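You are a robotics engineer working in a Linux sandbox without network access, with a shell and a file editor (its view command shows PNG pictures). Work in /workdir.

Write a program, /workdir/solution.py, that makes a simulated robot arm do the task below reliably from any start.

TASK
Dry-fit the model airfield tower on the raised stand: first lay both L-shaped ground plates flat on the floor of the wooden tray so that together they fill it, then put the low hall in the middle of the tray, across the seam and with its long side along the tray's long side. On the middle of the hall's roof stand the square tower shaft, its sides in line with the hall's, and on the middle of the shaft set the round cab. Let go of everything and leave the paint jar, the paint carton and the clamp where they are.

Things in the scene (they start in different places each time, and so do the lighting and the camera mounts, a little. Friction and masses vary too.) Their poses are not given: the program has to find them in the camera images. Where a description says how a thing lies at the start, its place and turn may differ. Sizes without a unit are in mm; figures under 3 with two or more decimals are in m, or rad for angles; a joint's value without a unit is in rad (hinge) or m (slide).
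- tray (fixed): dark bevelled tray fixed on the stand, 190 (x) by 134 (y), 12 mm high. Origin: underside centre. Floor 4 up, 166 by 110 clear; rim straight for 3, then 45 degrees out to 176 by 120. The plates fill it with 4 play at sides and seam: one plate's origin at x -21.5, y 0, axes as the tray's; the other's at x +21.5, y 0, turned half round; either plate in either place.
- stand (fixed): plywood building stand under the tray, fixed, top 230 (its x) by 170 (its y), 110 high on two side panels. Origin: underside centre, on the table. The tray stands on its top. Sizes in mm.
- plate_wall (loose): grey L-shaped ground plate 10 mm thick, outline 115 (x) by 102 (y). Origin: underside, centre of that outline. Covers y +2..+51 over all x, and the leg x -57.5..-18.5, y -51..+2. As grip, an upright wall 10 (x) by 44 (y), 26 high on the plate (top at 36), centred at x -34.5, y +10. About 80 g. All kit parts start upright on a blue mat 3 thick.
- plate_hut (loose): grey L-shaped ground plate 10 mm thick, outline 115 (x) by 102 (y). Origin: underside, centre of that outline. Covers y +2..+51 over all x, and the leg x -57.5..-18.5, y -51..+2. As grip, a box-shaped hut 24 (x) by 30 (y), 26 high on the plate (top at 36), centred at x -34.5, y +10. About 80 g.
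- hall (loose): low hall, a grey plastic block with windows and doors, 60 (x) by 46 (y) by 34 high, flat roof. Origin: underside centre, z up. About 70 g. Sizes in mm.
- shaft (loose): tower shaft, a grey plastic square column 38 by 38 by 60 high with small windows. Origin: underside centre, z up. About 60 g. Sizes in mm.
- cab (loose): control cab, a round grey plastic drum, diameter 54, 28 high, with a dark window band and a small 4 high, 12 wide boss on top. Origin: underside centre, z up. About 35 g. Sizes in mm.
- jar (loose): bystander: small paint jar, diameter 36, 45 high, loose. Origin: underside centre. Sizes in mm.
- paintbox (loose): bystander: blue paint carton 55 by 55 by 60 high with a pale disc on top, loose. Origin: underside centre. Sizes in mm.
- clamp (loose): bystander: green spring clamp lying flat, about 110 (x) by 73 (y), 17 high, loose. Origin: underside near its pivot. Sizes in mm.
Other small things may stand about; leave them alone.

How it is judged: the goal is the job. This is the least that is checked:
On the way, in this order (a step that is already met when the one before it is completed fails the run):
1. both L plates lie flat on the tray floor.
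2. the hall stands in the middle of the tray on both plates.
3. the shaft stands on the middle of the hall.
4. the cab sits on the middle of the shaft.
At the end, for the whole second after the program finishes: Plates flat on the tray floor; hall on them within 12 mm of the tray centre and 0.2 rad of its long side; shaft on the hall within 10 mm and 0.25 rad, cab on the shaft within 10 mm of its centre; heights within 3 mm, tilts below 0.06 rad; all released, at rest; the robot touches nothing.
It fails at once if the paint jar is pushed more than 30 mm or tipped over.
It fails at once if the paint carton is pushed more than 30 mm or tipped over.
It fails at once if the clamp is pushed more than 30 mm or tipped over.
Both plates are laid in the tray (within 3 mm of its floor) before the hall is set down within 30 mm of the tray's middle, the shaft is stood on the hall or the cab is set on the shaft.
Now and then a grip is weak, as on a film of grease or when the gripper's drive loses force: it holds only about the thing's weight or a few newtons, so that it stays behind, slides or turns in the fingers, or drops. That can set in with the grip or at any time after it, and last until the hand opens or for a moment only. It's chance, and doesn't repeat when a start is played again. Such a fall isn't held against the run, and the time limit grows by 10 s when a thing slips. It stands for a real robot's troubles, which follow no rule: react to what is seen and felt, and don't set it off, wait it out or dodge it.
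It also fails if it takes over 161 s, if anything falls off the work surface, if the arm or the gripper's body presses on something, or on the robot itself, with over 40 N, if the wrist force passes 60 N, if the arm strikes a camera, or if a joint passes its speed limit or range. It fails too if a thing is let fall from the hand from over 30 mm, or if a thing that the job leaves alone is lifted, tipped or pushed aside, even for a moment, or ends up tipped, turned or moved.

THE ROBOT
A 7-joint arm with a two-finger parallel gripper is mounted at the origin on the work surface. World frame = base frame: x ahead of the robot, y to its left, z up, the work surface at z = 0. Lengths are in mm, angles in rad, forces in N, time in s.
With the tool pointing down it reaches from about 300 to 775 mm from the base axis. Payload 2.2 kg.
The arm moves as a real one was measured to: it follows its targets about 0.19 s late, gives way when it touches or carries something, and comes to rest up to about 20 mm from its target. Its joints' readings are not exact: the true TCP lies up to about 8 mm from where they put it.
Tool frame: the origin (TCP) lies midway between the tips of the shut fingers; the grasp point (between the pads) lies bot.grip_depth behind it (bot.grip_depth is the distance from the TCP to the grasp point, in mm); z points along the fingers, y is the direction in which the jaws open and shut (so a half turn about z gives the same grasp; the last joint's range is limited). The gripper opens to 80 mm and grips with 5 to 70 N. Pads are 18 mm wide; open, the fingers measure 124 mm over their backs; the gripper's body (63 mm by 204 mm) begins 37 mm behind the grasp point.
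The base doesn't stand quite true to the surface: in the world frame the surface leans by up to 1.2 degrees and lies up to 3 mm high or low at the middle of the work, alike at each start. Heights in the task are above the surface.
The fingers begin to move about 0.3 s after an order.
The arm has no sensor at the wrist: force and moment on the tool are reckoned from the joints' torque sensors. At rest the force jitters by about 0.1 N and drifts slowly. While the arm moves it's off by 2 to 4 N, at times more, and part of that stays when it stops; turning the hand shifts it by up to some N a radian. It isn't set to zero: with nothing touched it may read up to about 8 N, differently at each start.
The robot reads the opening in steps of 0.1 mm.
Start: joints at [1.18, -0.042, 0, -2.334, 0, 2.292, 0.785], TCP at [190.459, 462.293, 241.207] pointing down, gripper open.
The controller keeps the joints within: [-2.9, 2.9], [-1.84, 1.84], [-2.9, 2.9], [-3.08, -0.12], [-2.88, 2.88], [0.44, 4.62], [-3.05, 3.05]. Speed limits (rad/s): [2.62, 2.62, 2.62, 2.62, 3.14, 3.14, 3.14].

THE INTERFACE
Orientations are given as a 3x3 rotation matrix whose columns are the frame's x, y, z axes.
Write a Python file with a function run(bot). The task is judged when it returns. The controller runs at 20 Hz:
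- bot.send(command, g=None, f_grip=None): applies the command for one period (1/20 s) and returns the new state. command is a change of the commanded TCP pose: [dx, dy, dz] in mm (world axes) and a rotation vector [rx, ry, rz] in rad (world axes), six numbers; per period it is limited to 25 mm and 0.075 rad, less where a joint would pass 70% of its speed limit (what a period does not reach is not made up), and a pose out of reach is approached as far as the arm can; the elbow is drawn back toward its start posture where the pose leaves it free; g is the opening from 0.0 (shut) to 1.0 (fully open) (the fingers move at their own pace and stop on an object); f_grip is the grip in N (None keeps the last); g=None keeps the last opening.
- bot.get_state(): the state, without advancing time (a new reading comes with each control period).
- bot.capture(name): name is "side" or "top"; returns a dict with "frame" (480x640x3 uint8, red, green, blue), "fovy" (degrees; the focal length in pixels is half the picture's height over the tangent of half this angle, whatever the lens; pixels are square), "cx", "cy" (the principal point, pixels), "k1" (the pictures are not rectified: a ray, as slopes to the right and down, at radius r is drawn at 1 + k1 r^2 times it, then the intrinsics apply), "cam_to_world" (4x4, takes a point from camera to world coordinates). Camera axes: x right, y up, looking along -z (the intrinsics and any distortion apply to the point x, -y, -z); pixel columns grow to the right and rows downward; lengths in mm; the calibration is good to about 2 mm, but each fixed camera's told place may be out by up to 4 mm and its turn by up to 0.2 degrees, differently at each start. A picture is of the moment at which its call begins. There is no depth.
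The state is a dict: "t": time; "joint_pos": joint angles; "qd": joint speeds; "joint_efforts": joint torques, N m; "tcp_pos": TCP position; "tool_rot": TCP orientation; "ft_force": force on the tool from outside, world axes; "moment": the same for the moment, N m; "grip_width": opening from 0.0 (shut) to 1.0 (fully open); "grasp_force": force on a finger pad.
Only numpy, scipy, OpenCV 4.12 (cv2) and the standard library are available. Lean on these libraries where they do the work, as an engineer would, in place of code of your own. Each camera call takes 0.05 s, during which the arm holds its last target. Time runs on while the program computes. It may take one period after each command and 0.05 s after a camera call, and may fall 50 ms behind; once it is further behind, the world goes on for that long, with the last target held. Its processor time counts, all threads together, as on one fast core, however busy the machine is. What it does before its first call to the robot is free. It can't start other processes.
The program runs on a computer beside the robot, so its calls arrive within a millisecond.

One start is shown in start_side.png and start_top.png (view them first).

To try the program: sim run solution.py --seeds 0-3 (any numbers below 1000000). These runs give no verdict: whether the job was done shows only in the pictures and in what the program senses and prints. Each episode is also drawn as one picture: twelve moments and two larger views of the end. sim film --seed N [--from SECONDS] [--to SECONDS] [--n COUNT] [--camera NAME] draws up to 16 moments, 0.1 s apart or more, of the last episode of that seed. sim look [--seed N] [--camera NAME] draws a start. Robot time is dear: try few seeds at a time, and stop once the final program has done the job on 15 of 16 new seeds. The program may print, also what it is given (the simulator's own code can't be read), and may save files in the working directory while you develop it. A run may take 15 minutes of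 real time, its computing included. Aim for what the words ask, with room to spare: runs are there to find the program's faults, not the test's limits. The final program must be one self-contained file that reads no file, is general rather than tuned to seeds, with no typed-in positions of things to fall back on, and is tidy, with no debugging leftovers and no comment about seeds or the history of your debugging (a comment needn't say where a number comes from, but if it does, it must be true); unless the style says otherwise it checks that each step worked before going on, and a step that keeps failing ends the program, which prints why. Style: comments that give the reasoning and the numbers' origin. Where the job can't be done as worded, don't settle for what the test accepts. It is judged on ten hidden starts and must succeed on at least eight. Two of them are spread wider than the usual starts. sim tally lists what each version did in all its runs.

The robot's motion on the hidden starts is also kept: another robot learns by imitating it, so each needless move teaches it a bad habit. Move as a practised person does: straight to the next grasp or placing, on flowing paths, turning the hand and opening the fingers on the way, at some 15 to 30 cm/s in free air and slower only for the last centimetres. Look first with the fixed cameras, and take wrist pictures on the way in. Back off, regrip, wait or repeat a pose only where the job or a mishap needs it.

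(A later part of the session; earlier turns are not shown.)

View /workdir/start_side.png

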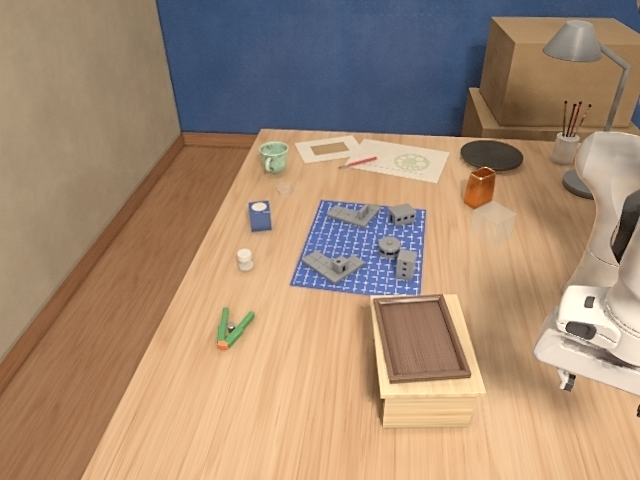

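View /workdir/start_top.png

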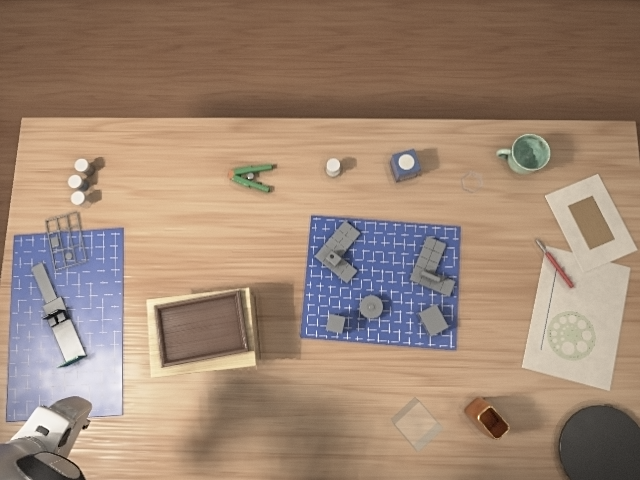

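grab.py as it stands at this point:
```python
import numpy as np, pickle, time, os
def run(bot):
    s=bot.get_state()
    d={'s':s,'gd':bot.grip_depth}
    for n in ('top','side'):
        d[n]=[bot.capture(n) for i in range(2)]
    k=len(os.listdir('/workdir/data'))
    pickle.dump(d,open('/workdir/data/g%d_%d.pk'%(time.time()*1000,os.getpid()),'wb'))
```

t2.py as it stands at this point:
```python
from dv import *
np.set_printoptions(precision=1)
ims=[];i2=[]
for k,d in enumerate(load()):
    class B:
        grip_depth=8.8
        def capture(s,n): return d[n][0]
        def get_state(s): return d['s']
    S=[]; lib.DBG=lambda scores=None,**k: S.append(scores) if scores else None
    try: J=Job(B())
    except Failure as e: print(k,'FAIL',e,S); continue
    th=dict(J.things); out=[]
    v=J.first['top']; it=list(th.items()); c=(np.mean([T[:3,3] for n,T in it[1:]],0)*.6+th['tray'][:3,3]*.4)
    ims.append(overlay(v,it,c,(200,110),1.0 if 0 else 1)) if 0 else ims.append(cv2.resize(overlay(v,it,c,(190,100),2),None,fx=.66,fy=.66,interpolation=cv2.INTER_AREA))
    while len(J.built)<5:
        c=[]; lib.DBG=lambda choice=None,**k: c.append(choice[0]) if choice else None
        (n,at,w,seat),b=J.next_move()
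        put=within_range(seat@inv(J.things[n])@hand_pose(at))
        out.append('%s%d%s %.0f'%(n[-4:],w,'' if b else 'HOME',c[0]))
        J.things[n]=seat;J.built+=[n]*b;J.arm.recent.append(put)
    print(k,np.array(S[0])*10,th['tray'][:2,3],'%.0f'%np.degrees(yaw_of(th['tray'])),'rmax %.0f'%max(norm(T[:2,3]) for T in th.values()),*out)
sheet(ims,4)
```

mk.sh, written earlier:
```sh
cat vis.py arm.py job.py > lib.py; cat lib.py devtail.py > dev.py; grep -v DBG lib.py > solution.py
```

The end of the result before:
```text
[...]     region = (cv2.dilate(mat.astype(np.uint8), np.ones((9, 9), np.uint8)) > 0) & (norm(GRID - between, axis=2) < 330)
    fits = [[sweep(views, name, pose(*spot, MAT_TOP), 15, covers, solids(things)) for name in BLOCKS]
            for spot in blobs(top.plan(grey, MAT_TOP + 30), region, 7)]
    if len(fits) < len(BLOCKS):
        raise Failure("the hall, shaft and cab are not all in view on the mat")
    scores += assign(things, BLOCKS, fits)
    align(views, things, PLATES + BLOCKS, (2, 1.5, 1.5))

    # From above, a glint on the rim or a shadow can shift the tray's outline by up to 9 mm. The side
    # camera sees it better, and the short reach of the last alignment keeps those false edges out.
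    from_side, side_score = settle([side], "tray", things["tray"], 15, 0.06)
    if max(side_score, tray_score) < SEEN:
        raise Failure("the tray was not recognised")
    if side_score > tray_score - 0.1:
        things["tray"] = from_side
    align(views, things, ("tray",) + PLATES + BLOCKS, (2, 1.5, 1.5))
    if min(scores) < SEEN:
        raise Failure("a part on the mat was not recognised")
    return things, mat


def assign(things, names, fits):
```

```bash
cd /workdir && mv data/g*.pk old/ && sim run grab.py --seeds 200-231 | tail -1; python3 t2.py | cut -c1-150
```

View /workdir/pics/z.png

```text
32 run
0 [6.4 7.1 6.8 6.  6.2] [591.2 163. ] 80 rmax 693 _hut24 6 wall10 6 hall46 6 haft38 3 cab54 4
1 [5.8 6.3 6.4 6.3 6.5] [530.9 118.5] 90 rmax 577 _hut24 6 wall10 6 hall46 4 haft38 2 cab54 3
2 [6.2 5.6 6.9 6.9 6.2] [474.8 225.3] 104 rmax 710 _hut24 7 wall10 5 hall46 4 haft38 4 cab54 3
3 [5.9 5.9 5.5 6.4 5.2] [567.5 329.5] 88 rmax 656 _hut24 7 wall10 8 hall46 5 haft38 5 cab54 6
4 [6.2 6.2 7.  6.9 6.3] [396.9 282.9] 76 rmax 649 _hut24 6 wall10 6 hall46 3 haft38 4 cab54 3
5 [5.3 6.  6.4 7.3 5.3] [464.6 288.3] 73 rmax 685 _hut24 7 wall10 8 hall46 5 haft38 6 cab54 3
6 [5.8 6.7 6.1 7.2 5.4] [547. 306.] 83 rmax 687 wall10 6 _hut24 7 hall46 6 haft38 5 cab54 4
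7 [6.1 5.6 6.4 6.3 4.9] [518.1 300.5] 109 rmax 694 _hut24 7 wall10 6 hall46 4 haft38 6 cab54 4
8 [6.7 6.5 6.3 6.4 6.3] [511.3 304.5] 103 rmax 662 wall10 6 _hut24 6 hall46 5 haft38 3 cab54 3
9 [6.4 6.5 7.1 6.6 6. ] [ 445.5 -261.5] 93 rmax 665 _hut24 6 wall10 5 hall46 4 haft38 4 cab54 3
10 [6.5 6.6 6.9 6.  5.4] [ 601.7 -225.6] 93 rmax 712 wall10 6 _hut30 5 hall46 6 haft38 3 cab54 3
11 [6.1 6.2 6.2 6.6 6.1] [554.1 272.7] 93 rmax 676 _hut24 7 wall10 5 hall46 5 haft38 4 cab54 5
12 [6.7 6.  7.  7.1 6.7] [ 441.3 -152.3] 96 rmax 650 _hut24 5 wall10 4 hall46 4 haft38 5 cab54 2
13 [6.3 6.2 7.1 6.4 6. ] [ 627.4 -220.4] 71 rmax 665 wall10 5 _hut24 6 hall60HOME 42 hall46 5 haft38 6 cab54 3
14 [5.8 5.3 6.8 6.3 5.2] [639.2 169.3] 76 rmax 661 _hut24 5 wall10 6 hall60HOME 19 hall46 5 haft38 5 cab54 2
15 [6.1 5.7 6.4 6.8 4.6] [671.8 251.5] 90 rmax 717 wall10 6 _hut24 3 hall46 4 haft38 5 cab54 3
16 [5.5 6.2 7.  6.5 5.1] [410.8 235.5] 103 rmax 685 _hut24 7 wall10 7 hall46 4 haft38 8 cab54 3
17 [5.3 5.6 5.5 6.1 5.4] [633.6 261.8] 91 rmax 721 _hut24 7 wall10 8 hall46 7 haft38 4 cab54 4
18 [5.8 6.1 6.8 6.1 6.7] [450.9 225.9] 73 rmax 622 wall10 6 _hut24 6 hall46 5 haft38 3 cab54 3
19 [6.3 6.1 7.  6.5 5.6] [ 550.9 -194.2] 77 rmax 631 wall10 6 _hut24 4 hall46 4 haft38 5 cab54 3
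20 [6.5 6.  7.1 6.9 6.4] [ 526.2 -128.5] 113 rmax 601 _hut24 5 wall10 5 hall46 5 haft38 4 cab54 3
21 [6.3 6.1 6.4 6.4 5.3] [415.1 280.7] 75 rmax 660 _hut24 6 wall10 6 hall46 3 haft38 5 cab54 3
22 [6.3 5.9 6.3 6.4 5.8] [ 595.2 -239.7] 90 rmax 642 wall10 6 _hut24 4 hall46 5 haft38 3 cab54 2
23 [6.3 6.5 7.1 6.7 6. ] [ 588.9 -292.1] 101 rmax 666 wall10 5 _hut24 6 hall46 5 haft38 4 cab54 5
24 [6.1 6.  6.7 6.8 5.8] [ 488.7 -252.1] 105 rmax 650 _hut24 5 wall10 7 hall46 4 haft38 6 cab54 4
25 [6.6 6.4 6.3 7.3 6.1] [523.7 155. ] 96 rmax 644 _hut24 6 wall10 6 hall46 5 haft38 4 cab54 3
26 [6.6 5.9 7.4 6.5 5.4] [525.8 272.6] 75 rmax 666 _hut24 5 wall10 5 hall46 4 haft38 5 cab54 3
27 [6.6 6.  6.7 6.2 5.8] [ 639.6 -287.2] 108 rmax 712 _hut24 5 wall10 5 hall46 4 haft38 4 cab54 4
28 [5.7 5.8 6.5 6.6 5.5] [561.1 137.5] 85 rmax 632 wall10 6 _hut24 6 hall46 4 haft38 4 cab54 3
29 [6.2 6.4 6.8 6.7 5.8] [ 627.1 -275.7] 109 rmax 706 wall10 5 _hut30 7 hall46 4 haft38 4 cab54 4
30 [5.8 6.2 6.  6.7 6.3] [610.1 260.3] 109 rmax 682 _hut30 8 wall10 7 hall46 4 haft38 4 cab54 5
31 [6.5 6.1 7.1 5.9 5.9] [ 639.1 -248.4] 72 rmax 686 wall10 5 _hut24 6 hall46 6 haft38 5 cab54 2
```

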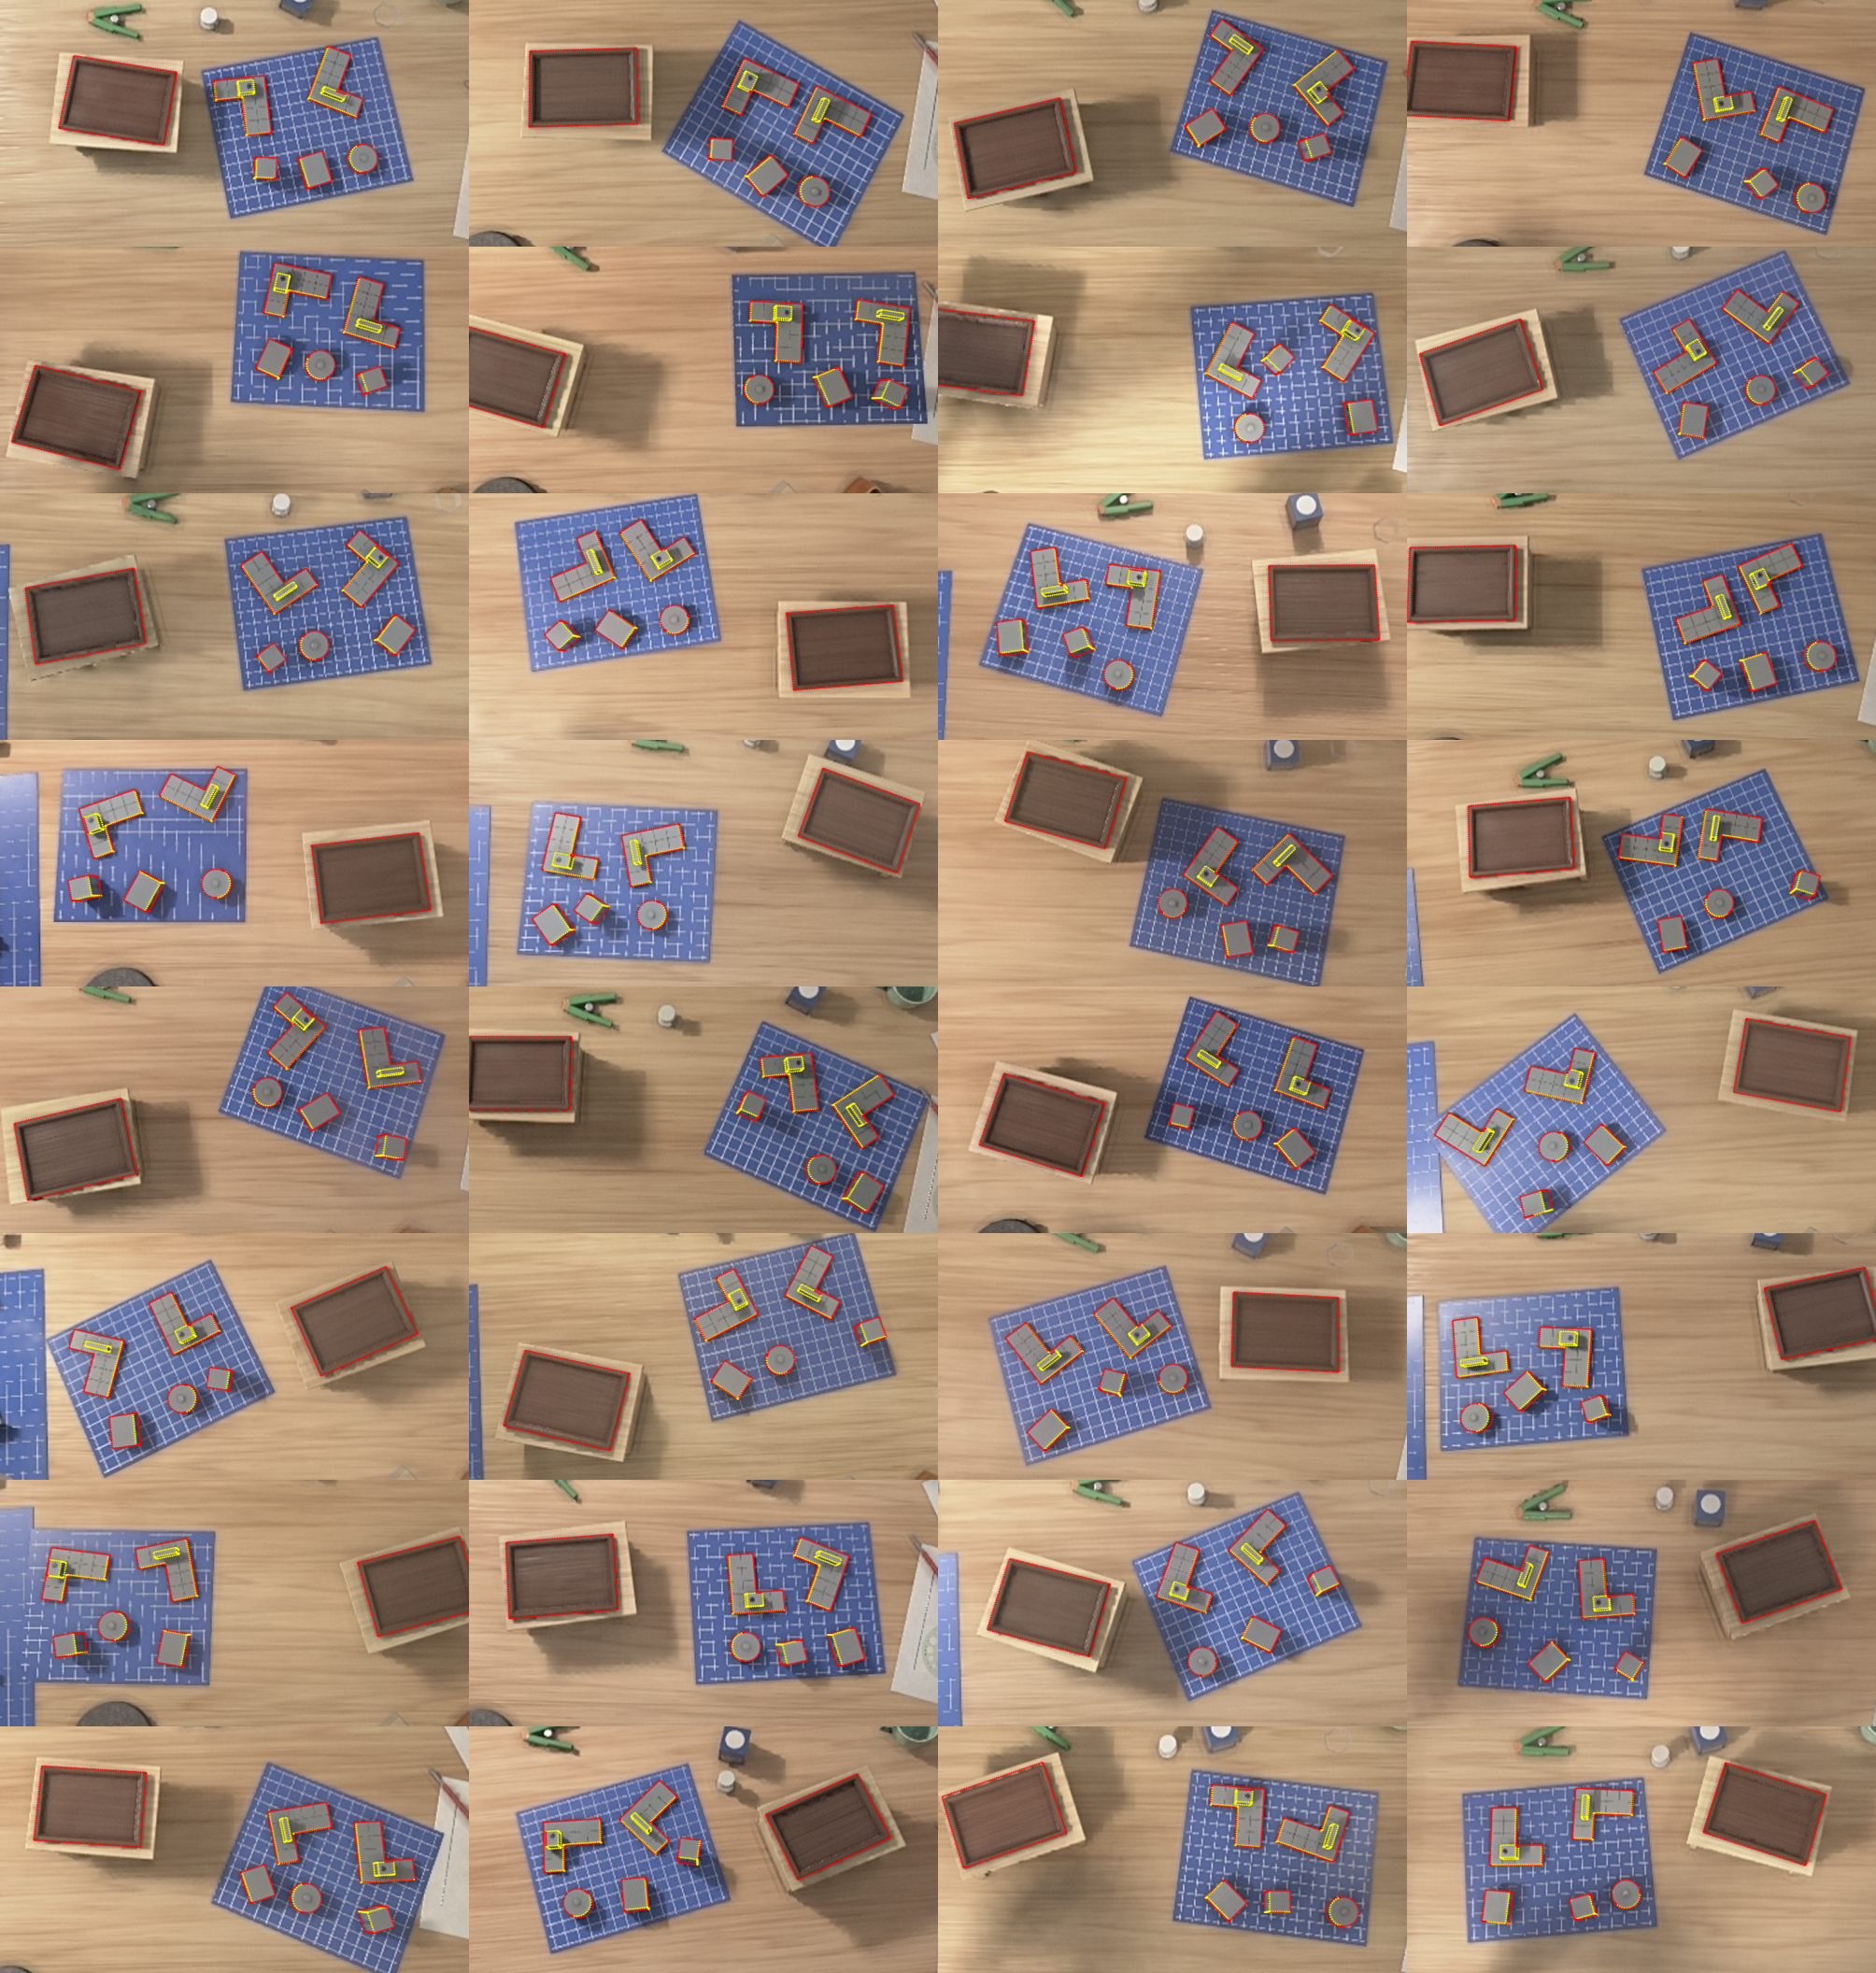

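```bash
cd /workdir && sh mk.sh && md5sum solution.py && sim run solution.py --seeds 115-118 | grep -v drawn
```

```text
79652281d31576d9e8930e7c21f3f96a  solution.py
seed 115: ran (45.12 s, 1.27 s of it while the program computed)
  peaks (forces smoothed over 0.04 s; joint_speed as a share of its limit): {'wrist_N': 12.17, 'joint_speed': 0.37}
  printed:
    plate_hut: in place, 1.6 mm from its seat
    plate_wall: in place, 2.5 mm from its seat
    hall: in place, 2.1 mm from its seat
    shaft: in place, 2.5 mm from its seat
    cab: in place, 2.1 mm from its seat
    The tower is built.
seed 116: ran (43.76 s, 1.71 s of it while the program computed)
  peaks (forces smoothed over 0.04 s; joint_speed as a share of its limit): {'wrist_N': 12.73, 'joint_speed': 0.34}
  printed:
    plate_wall: in place, 2.8 mm from its seat
    plate_hut: in place, 0.8 mm from its seat
    hall: in place, 2.9 mm from its seat
    shaft: in place, 1.8 mm from its seat
    cab: in place, 2.2 mm from its seat
    The tower is built.
seed 117: ran (44.33 s, 1.48 s of it while the program computed)
  peaks (forces smoothed over 0.04 s; joint_speed as a share of its limit): {'wrist_N': 13.61, 'joint_speed': 0.47}
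  printed:
    plate_hut: in place, 1.4 mm from its seat
    plate_wall: in place, 1.8 mm from its seat
    hall: the grip went weak
    plate_wall: in place, 1.8 mm from its seat
    hall: in place, 0.4 mm from its seat
    shaft: in place, 1.7 mm from its seat
    cab: in place, 1.8 mm from its seat
    The tower is built.
seed 118: ran (41.35 s, 1.3 s of it while the program computed)
  peaks (forces smoothed over 0.04 s; joint_speed as a share of its limit): {'wrist_N': 12.01, 'joint_speed': 0.45}
  printed:
    plate_wall: the grip went weak
    plate_wall: in place, 2.9 mm from its seat
    plate_hut: in place, 0.8 mm from its seat
    hall: in place, 1.0 mm from its seat
    shaft: in place, 1.0 mm from its seat
    cab: in place, 5.6 mm from its seat
    The tower is built.
4 run
```

```bash
cd /workdir && sim run solution.py --seeds 119-122 | grep -v drawn
```

```text
seed 119: ran (46.97 s, 1.72 s of it while the program computed)
  peaks (forces smoothed over 0.04 s; joint_speed as a share of its limit): {'wrist_N': 13.47, 'joint_speed': 0.46}
  printed:
    plate_wall: the grip went weak
    plate_wall: in place, 1.5 mm from its seat
    plate_hut: in place, 0.7 mm from its seat
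    hall: in place, 2.4 mm from its seat
    shaft: the grip went weak
    hall: in place, 2.4 mm from its seat
    shaft: in place, 1.7 mm from its seat
    cab: in place, 1.5 mm from its seat
    The tower is built.
seed 120: ran (41.63 s, 1.48 s of it while the program computed)
  peaks (forces smoothed over 0.04 s; joint_speed as a share of its limit): {'wrist_N': 10.77, 'joint_speed': 0.49}
  printed:
    plate_wall: in place, 3.6 mm from its seat
    plate_hut: in place, 0.9 mm from its seat
    hall: in place, 1.5 mm from its seat
    shaft: in place, 2.1 mm from its seat
    cab: in place, 2.6 mm from its seat
    The tower is built.
seed 121: ran (47.57 s, 1.42 s of it while the program computed)
  peaks (forces smoothed over 0.04 s; joint_speed as a share of its limit): {'wrist_N': 12.92, 'joint_speed': 0.42}
  printed:
    plate_wall: in place, 1.6 mm from its seat
    plate_hut: in place, 1.6 mm from its seat
    hall: in place, 1.7 mm from its seat
    shaft: in place, 3.7 mm from its seat
    cab: in place, 2.1 mm from its seat
    The tower is built.
seed 122: ran (44.33 s, 1.02 s of it while the program computed)
  peaks (forces smoothed over 0.04 s; joint_speed as a share of its limit): {'wrist_N': 12.74, 'joint_speed': 0.34}
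  printed:
    plate_wall: in place, 2.4 mm from its seat
    plate_hut: in place, 1.3 mm from its seat
    hall: in place, 1.8 mm from its seat
    shaft: in place, 2.3 mm from its seat
    cab: in place, 2.3 mm from its seat
    The tower is built.
4 run
```

```bash
cd /workdir && sim run solution.py --seeds 123-126 | grep -v drawn
```

```text
seed 123: ran (48.68 s, 1.23 s of it while the program computed)
  peaks (forces smoothed over 0.04 s; joint_speed as a share of its limit): {'wrist_N': 12.92, 'joint_speed': 0.28}
  printed:
    plate_hut: in place, 3.3 mm from its seat
    plate_wall: in place, 0.9 mm from its seat
    hall: the grip went weak
    plate_wall: in place, 1.0 mm from its seat
    hall: in place, 2.1 mm from its seat
    shaft: in place, 1.3 mm from its seat
    cab: the grip went weak
    shaft: in place, 1.1 mm from its seat
    cab: in place, 4.0 mm from its seat
    The tower is built.
seed 124: ran (41.3 s, 1.2 s of it while the program computed)
  peaks (forces smoothed over 0.04 s; joint_speed as a share of its limit): {'wrist_N': 12.55, 'joint_speed': 0.48}
  printed:
    plate_hut: in place, 0.5 mm from its seat
    plate_wall: in place, 3.7 mm from its seat
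    hall: in place, 1.6 mm from its seat
    shaft: in place, 1.5 mm from its seat
    cab: in place, 3.5 mm from its seat
    The tower is built.
seed 125: ran (44.2 s, 1.45 s of it while the program computed)
  peaks (forces smoothed over 0.04 s; joint_speed as a share of its limit): {'wrist_N': 12.8, 'joint_speed': 0.4}
  printed:
    plate_wall: in place, 1.8 mm from its seat
    plate_hut: in place, 1.3 mm from its seat
    hall: in place, 2.2 mm from its seat
    shaft: in place, 1.6 mm from its seat
    cab: in place, 2.5 mm from its seat
    The tower is built.
seed 126: ran (44.34 s, 1.74 s of it while the program computed)
  peaks (forces smoothed over 0.04 s; joint_speed as a share of its limit): {'wrist_N': 9.94, 'joint_speed': 0.31}
  printed:
    plate_hut: the grip went weak
    plate_hut: in place, 1.2 mm from its seat
    plate_wall: in place, 1.1 mm from its seat
    hall: in place, 1.6 mm from its seat
    shaft: in place, 1.3 mm from its seat
    cab: in place, 2.3 mm from its seat
    The tower is built.
4 run
```

```bash
cd /workdir && sim run solution.py --seeds 127-130 | grep -v drawn; python3 - <<'E'
import cv2,glob,numpy as np,os
ims=[]
for s in range(115,131):
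    f=max(glob.glob('pics/film_*_%d.png'%s),key=os.path.getmtime); im=cv2.imread(f)[675:,600:]
    b,g,r=[im[...,i].astype(int) for i in range(3)]
    m=((r>1.35*b)&(r>1.25*g)&(r<150)&(r>50)).astype(np.uint8); m[:110]=0; m[:,:170]=0; m[:,430:]=0
    m=cv2.blur(m.astype(np.float32),(61,61)); xs=np.arange(600)[None]; ys=np.arange(450)[:,None]; m*= (xs>250-(ys-110)*.45)
    y,x=np.unravel_index(m.argmax(),m.shape)
    c=cv2.warpAffine(im,np.array([[3,0,-3*(x-75)],[0,3,-3*(y-95)]],float),(450,480),flags=cv2.INTER_CUBIC); cv2.putText(c,str(s),(5,20),0,.7,(0,255,0),2); ims.append(c)
cv2.imwrite('pics/z.png',np.vstack([np.hstack(ims[i:i+4]) for i in range(0,16,4)]))
E
sim tally | tail -14; md5sum solution.py
```

View /workdir/pics/z.png

```text
seed 127: ran (45.48 s, 1.38 s of it while the program computed)
  peaks (forces smoothed over 0.04 s; joint_speed as a share of its limit): {'wrist_N': 13.03, 'joint_speed': 0.31}
  printed:
    plate_wall: in place, 1.0 mm from its seat
    plate_hut: in place, 1.8 mm from its seat
    hall: in place, 0.3 mm from its seat
    shaft: in place, 1.5 mm from its seat
    cab: in place, 2.0 mm from its seat
    The tower is built.
seed 128: ran (45.59 s, 1.29 s of it while the program computed)
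  peaks (forces smoothed over 0.04 s; joint_speed as a share of its limit): {'wrist_N': 12.43, 'joint_speed': 0.35}
  printed:
    plate_wall: in place, 2.4 mm from its seat
    plate_hut: in place, 2.5 mm from its seat
    hall: in place, 1.2 mm from its seat
    shaft: in place, 1.5 mm from its seat
    cab: in place, 2.6 mm from its seat
    The tower is built.
seed 129: ran (47.3 s, 1.3 s of it while the program computed)
  peaks (forces smoothed over 0.04 s; joint_speed as a share of its limit): {'wrist_N': 11.8, 'joint_speed': 0.3}
  printed:
    plate_hut: in place, 0.9 mm from its seat
    plate_wall: in place, 1.1 mm from its seat
    hall: the grip went weak
    hall: it slipped out of the hand
    plate_wall: in place, 1.1 mm from its seat
    hall: in place, 1.3 mm from its seat
    shaft: in place, 1.3 mm from its seat
    cab: in place, 2.9 mm from its seat
    The tower is built.
seed 130: ran (42.43 s, 1.28 s of it while the program computed)
  peaks (forces smoothed over 0.04 s; joint_speed as a share of its limit): {'wrist_N': 12.5, 'joint_speed': 0.49}
  printed:
    plate_wall: in place, 1.0 mm from its seat
    plate_hut: in place, 1.1 mm from its seat
    hall: the grip went weak
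    plate_hut: in place, 1.1 mm from its seat
    hall: in place, 0.9 mm from its seat
    shaft: in place, 1.2 mm from its seat
    cab: in place, 2.4 mm from its seat
    The tower is built.
4 run
versions 1-9: 23 runs
version 10, inj.py: 1 runs, on seeds 8; peak wrist force 39 N, highest fall 109 mm, largest shift of a thing to be left alone 0 mm
version 11, inj.py: 1 runs, on seeds 8; peak wrist force 34 N, highest fall 122 mm, largest shift of a thing to be left alone 0 mm
version 12, inj.py: 1 runs, on seeds 8; peak wrist force 10 N, highest fall 92 mm, largest shift of a thing to be left alone 0 mm
version 13, dev.py: 3 runs, on seeds 9-11; peak wrist force 13 N, highest fall 0 mm, largest shift of a thing to be left alone 0 mm
version 14, grab.py: 61 runs, on seeds 12-39,114,200-231; peak wrist force 0 N, highest fall 0 mm, largest shift of a thing to be left alone 0 mm
version 15, dev.py: 4 runs, on seeds 22,28-29,32; peak wrist force 14 N, highest fall 0 mm, largest shift of a thing to be left alone 0 mm
version 16, dev.py: 4 runs, on seeds 32,40-42; peak wrist force 16 N, highest fall 6 mm, largest shift of a thing to be left alone 0 mm
version 17, dev.py: 4 runs, on seeds 40,43-45; peak wrist force 14 N, highest fall 0 mm, largest shift of a thing to be left alone 0 mm
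version 18, solution.py: 12 runs, on seeds 100-111; peak wrist force 17 N, highest fall 2 mm, largest shift of a thing to be left alone 0 mm
version 19, dev.py: 1 runs, on seeds 110; peak wrist force 14 N, highest fall 0 mm, largest shift of a thing to be left alone 0 mm
version 20, solution.py: 4 runs, on seeds 110,112-114; peak wrist force 13 N, highest fall 0 mm, largest shift of a thing to be left alone 0 mm
version 21, solution.py as it stands: 16 runs, on seeds 115-130; peak wrist force 14 N, highest fall 10 mm, largest shift of a thing to be left alone 0 mm
79652281d31576d9e8930e7c21f3f96a  solution.py
```

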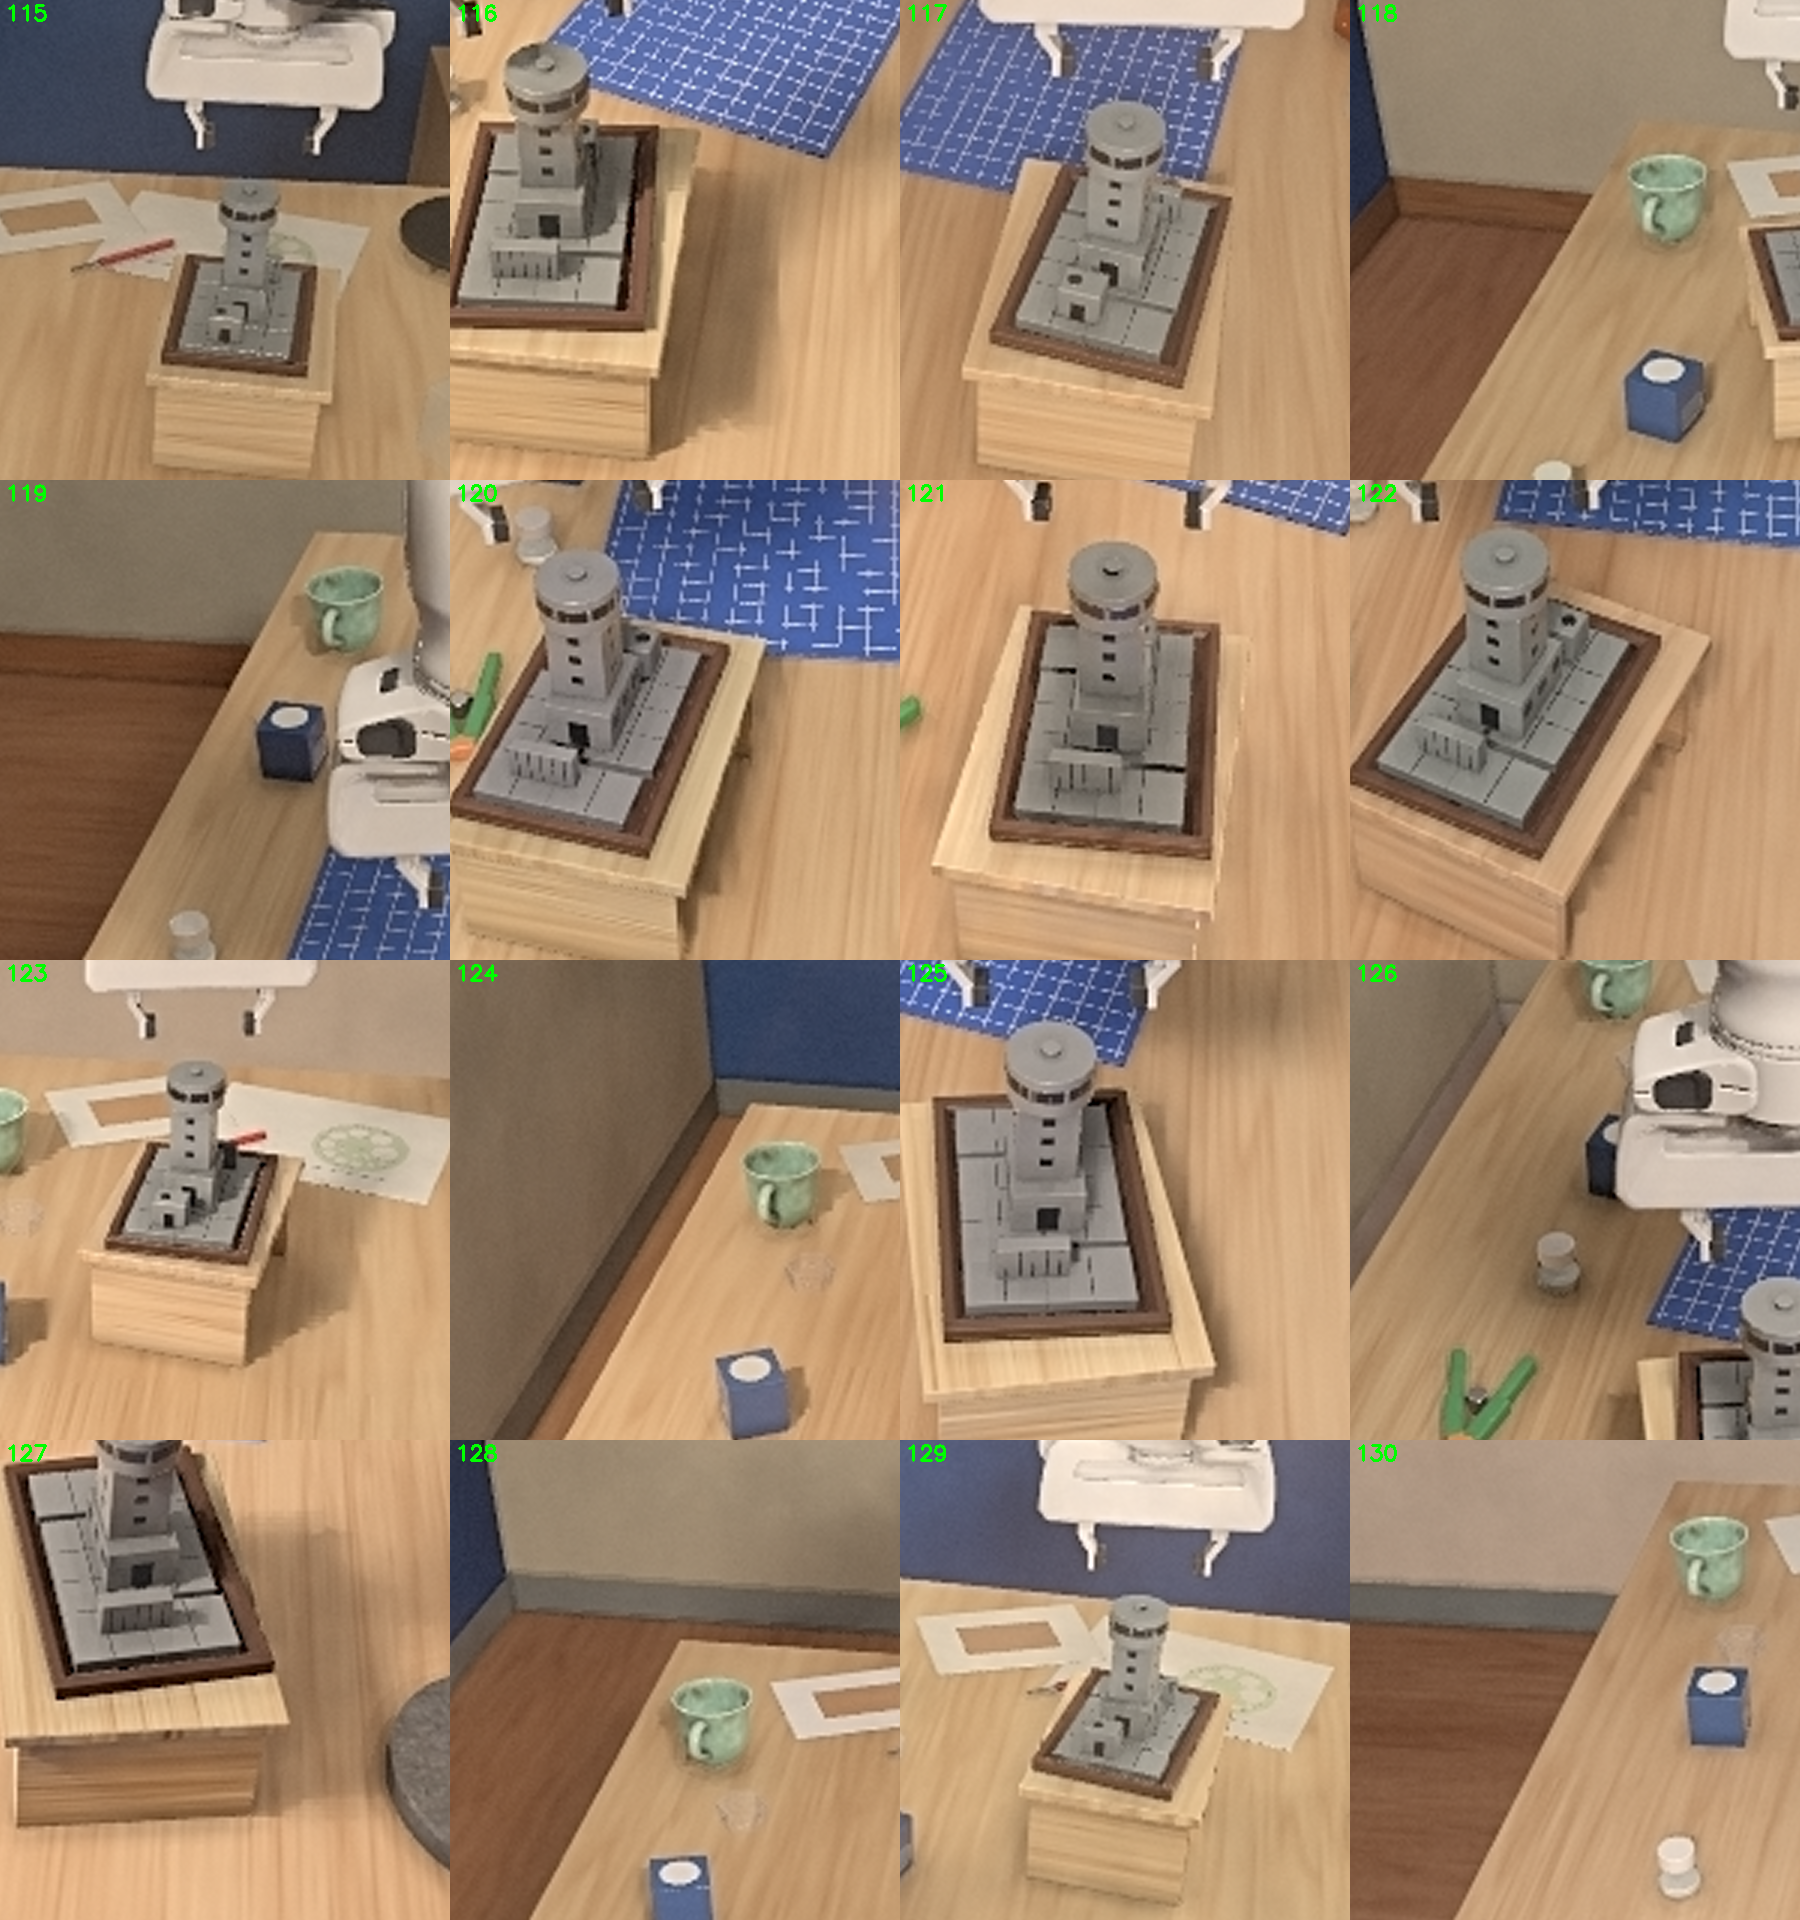

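```bash
cd /workdir && python3 - <<'E'
import cv2,glob,numpy as np,os
ims=[]
for s in (118,119,124,126,128,130):
    f=max(glob.glob('pics/film_*_%d.png'%s),key=os.path.getmtime); c=cv2.resize(cv2.imread(f)[675+70:675+430,600+180:600+460],None,fx=2.3,fy=2.3,interpolation=cv2.INTER_CUBIC); cv2.putText(c,str(s),(5,20),0,.7,(0,255,0),2); ims.append(c)
cv2.imwrite('pics/z.png',np.vstack([np.hstack(ims[i:i+3]) for i in (0,3)]))
E
grep -n -i "seed\|debug\|DBG\|open(" solution.py; grep -n "^import\|^from" solution.py; wc -l solution.py
```

View /workdir/pics/z.png

```text
13:import functools
14:import itertools
15:from collections import Counter, deque
17:import cv2
18:import numpy as np
19:from scipy import ndimage
20:from scipy.optimize import linear_sum_assignment
21:from scipy.spatial import ConvexHull
22:from scipy.spatial.transform import Rotation
1433 solution.py
```

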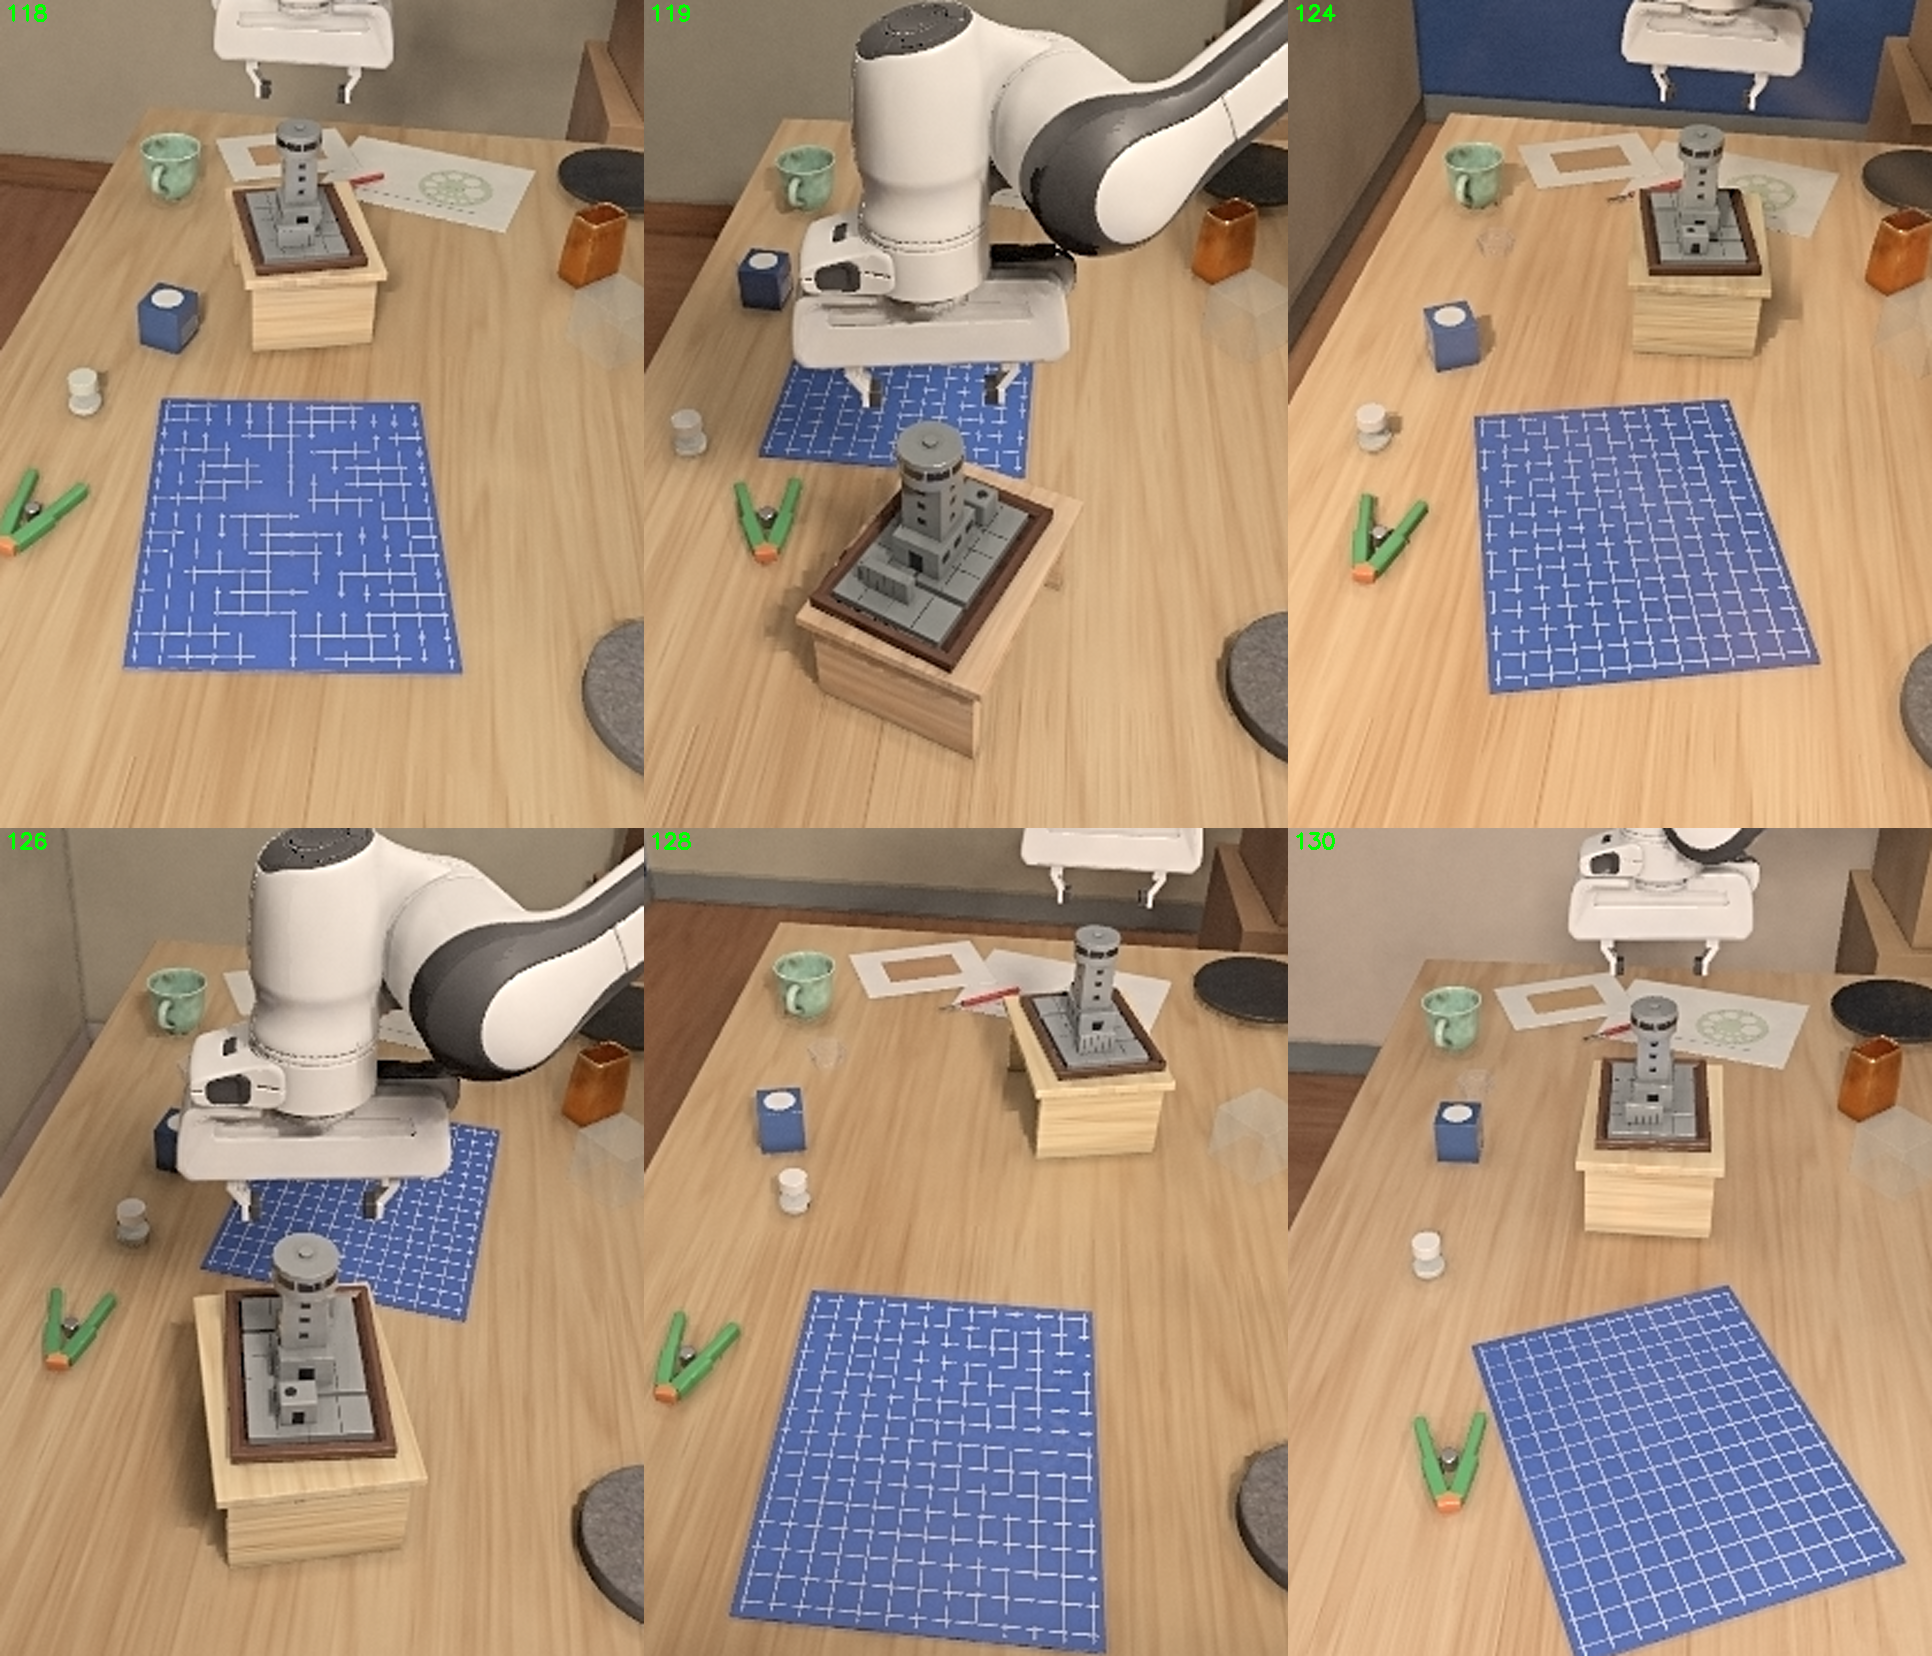

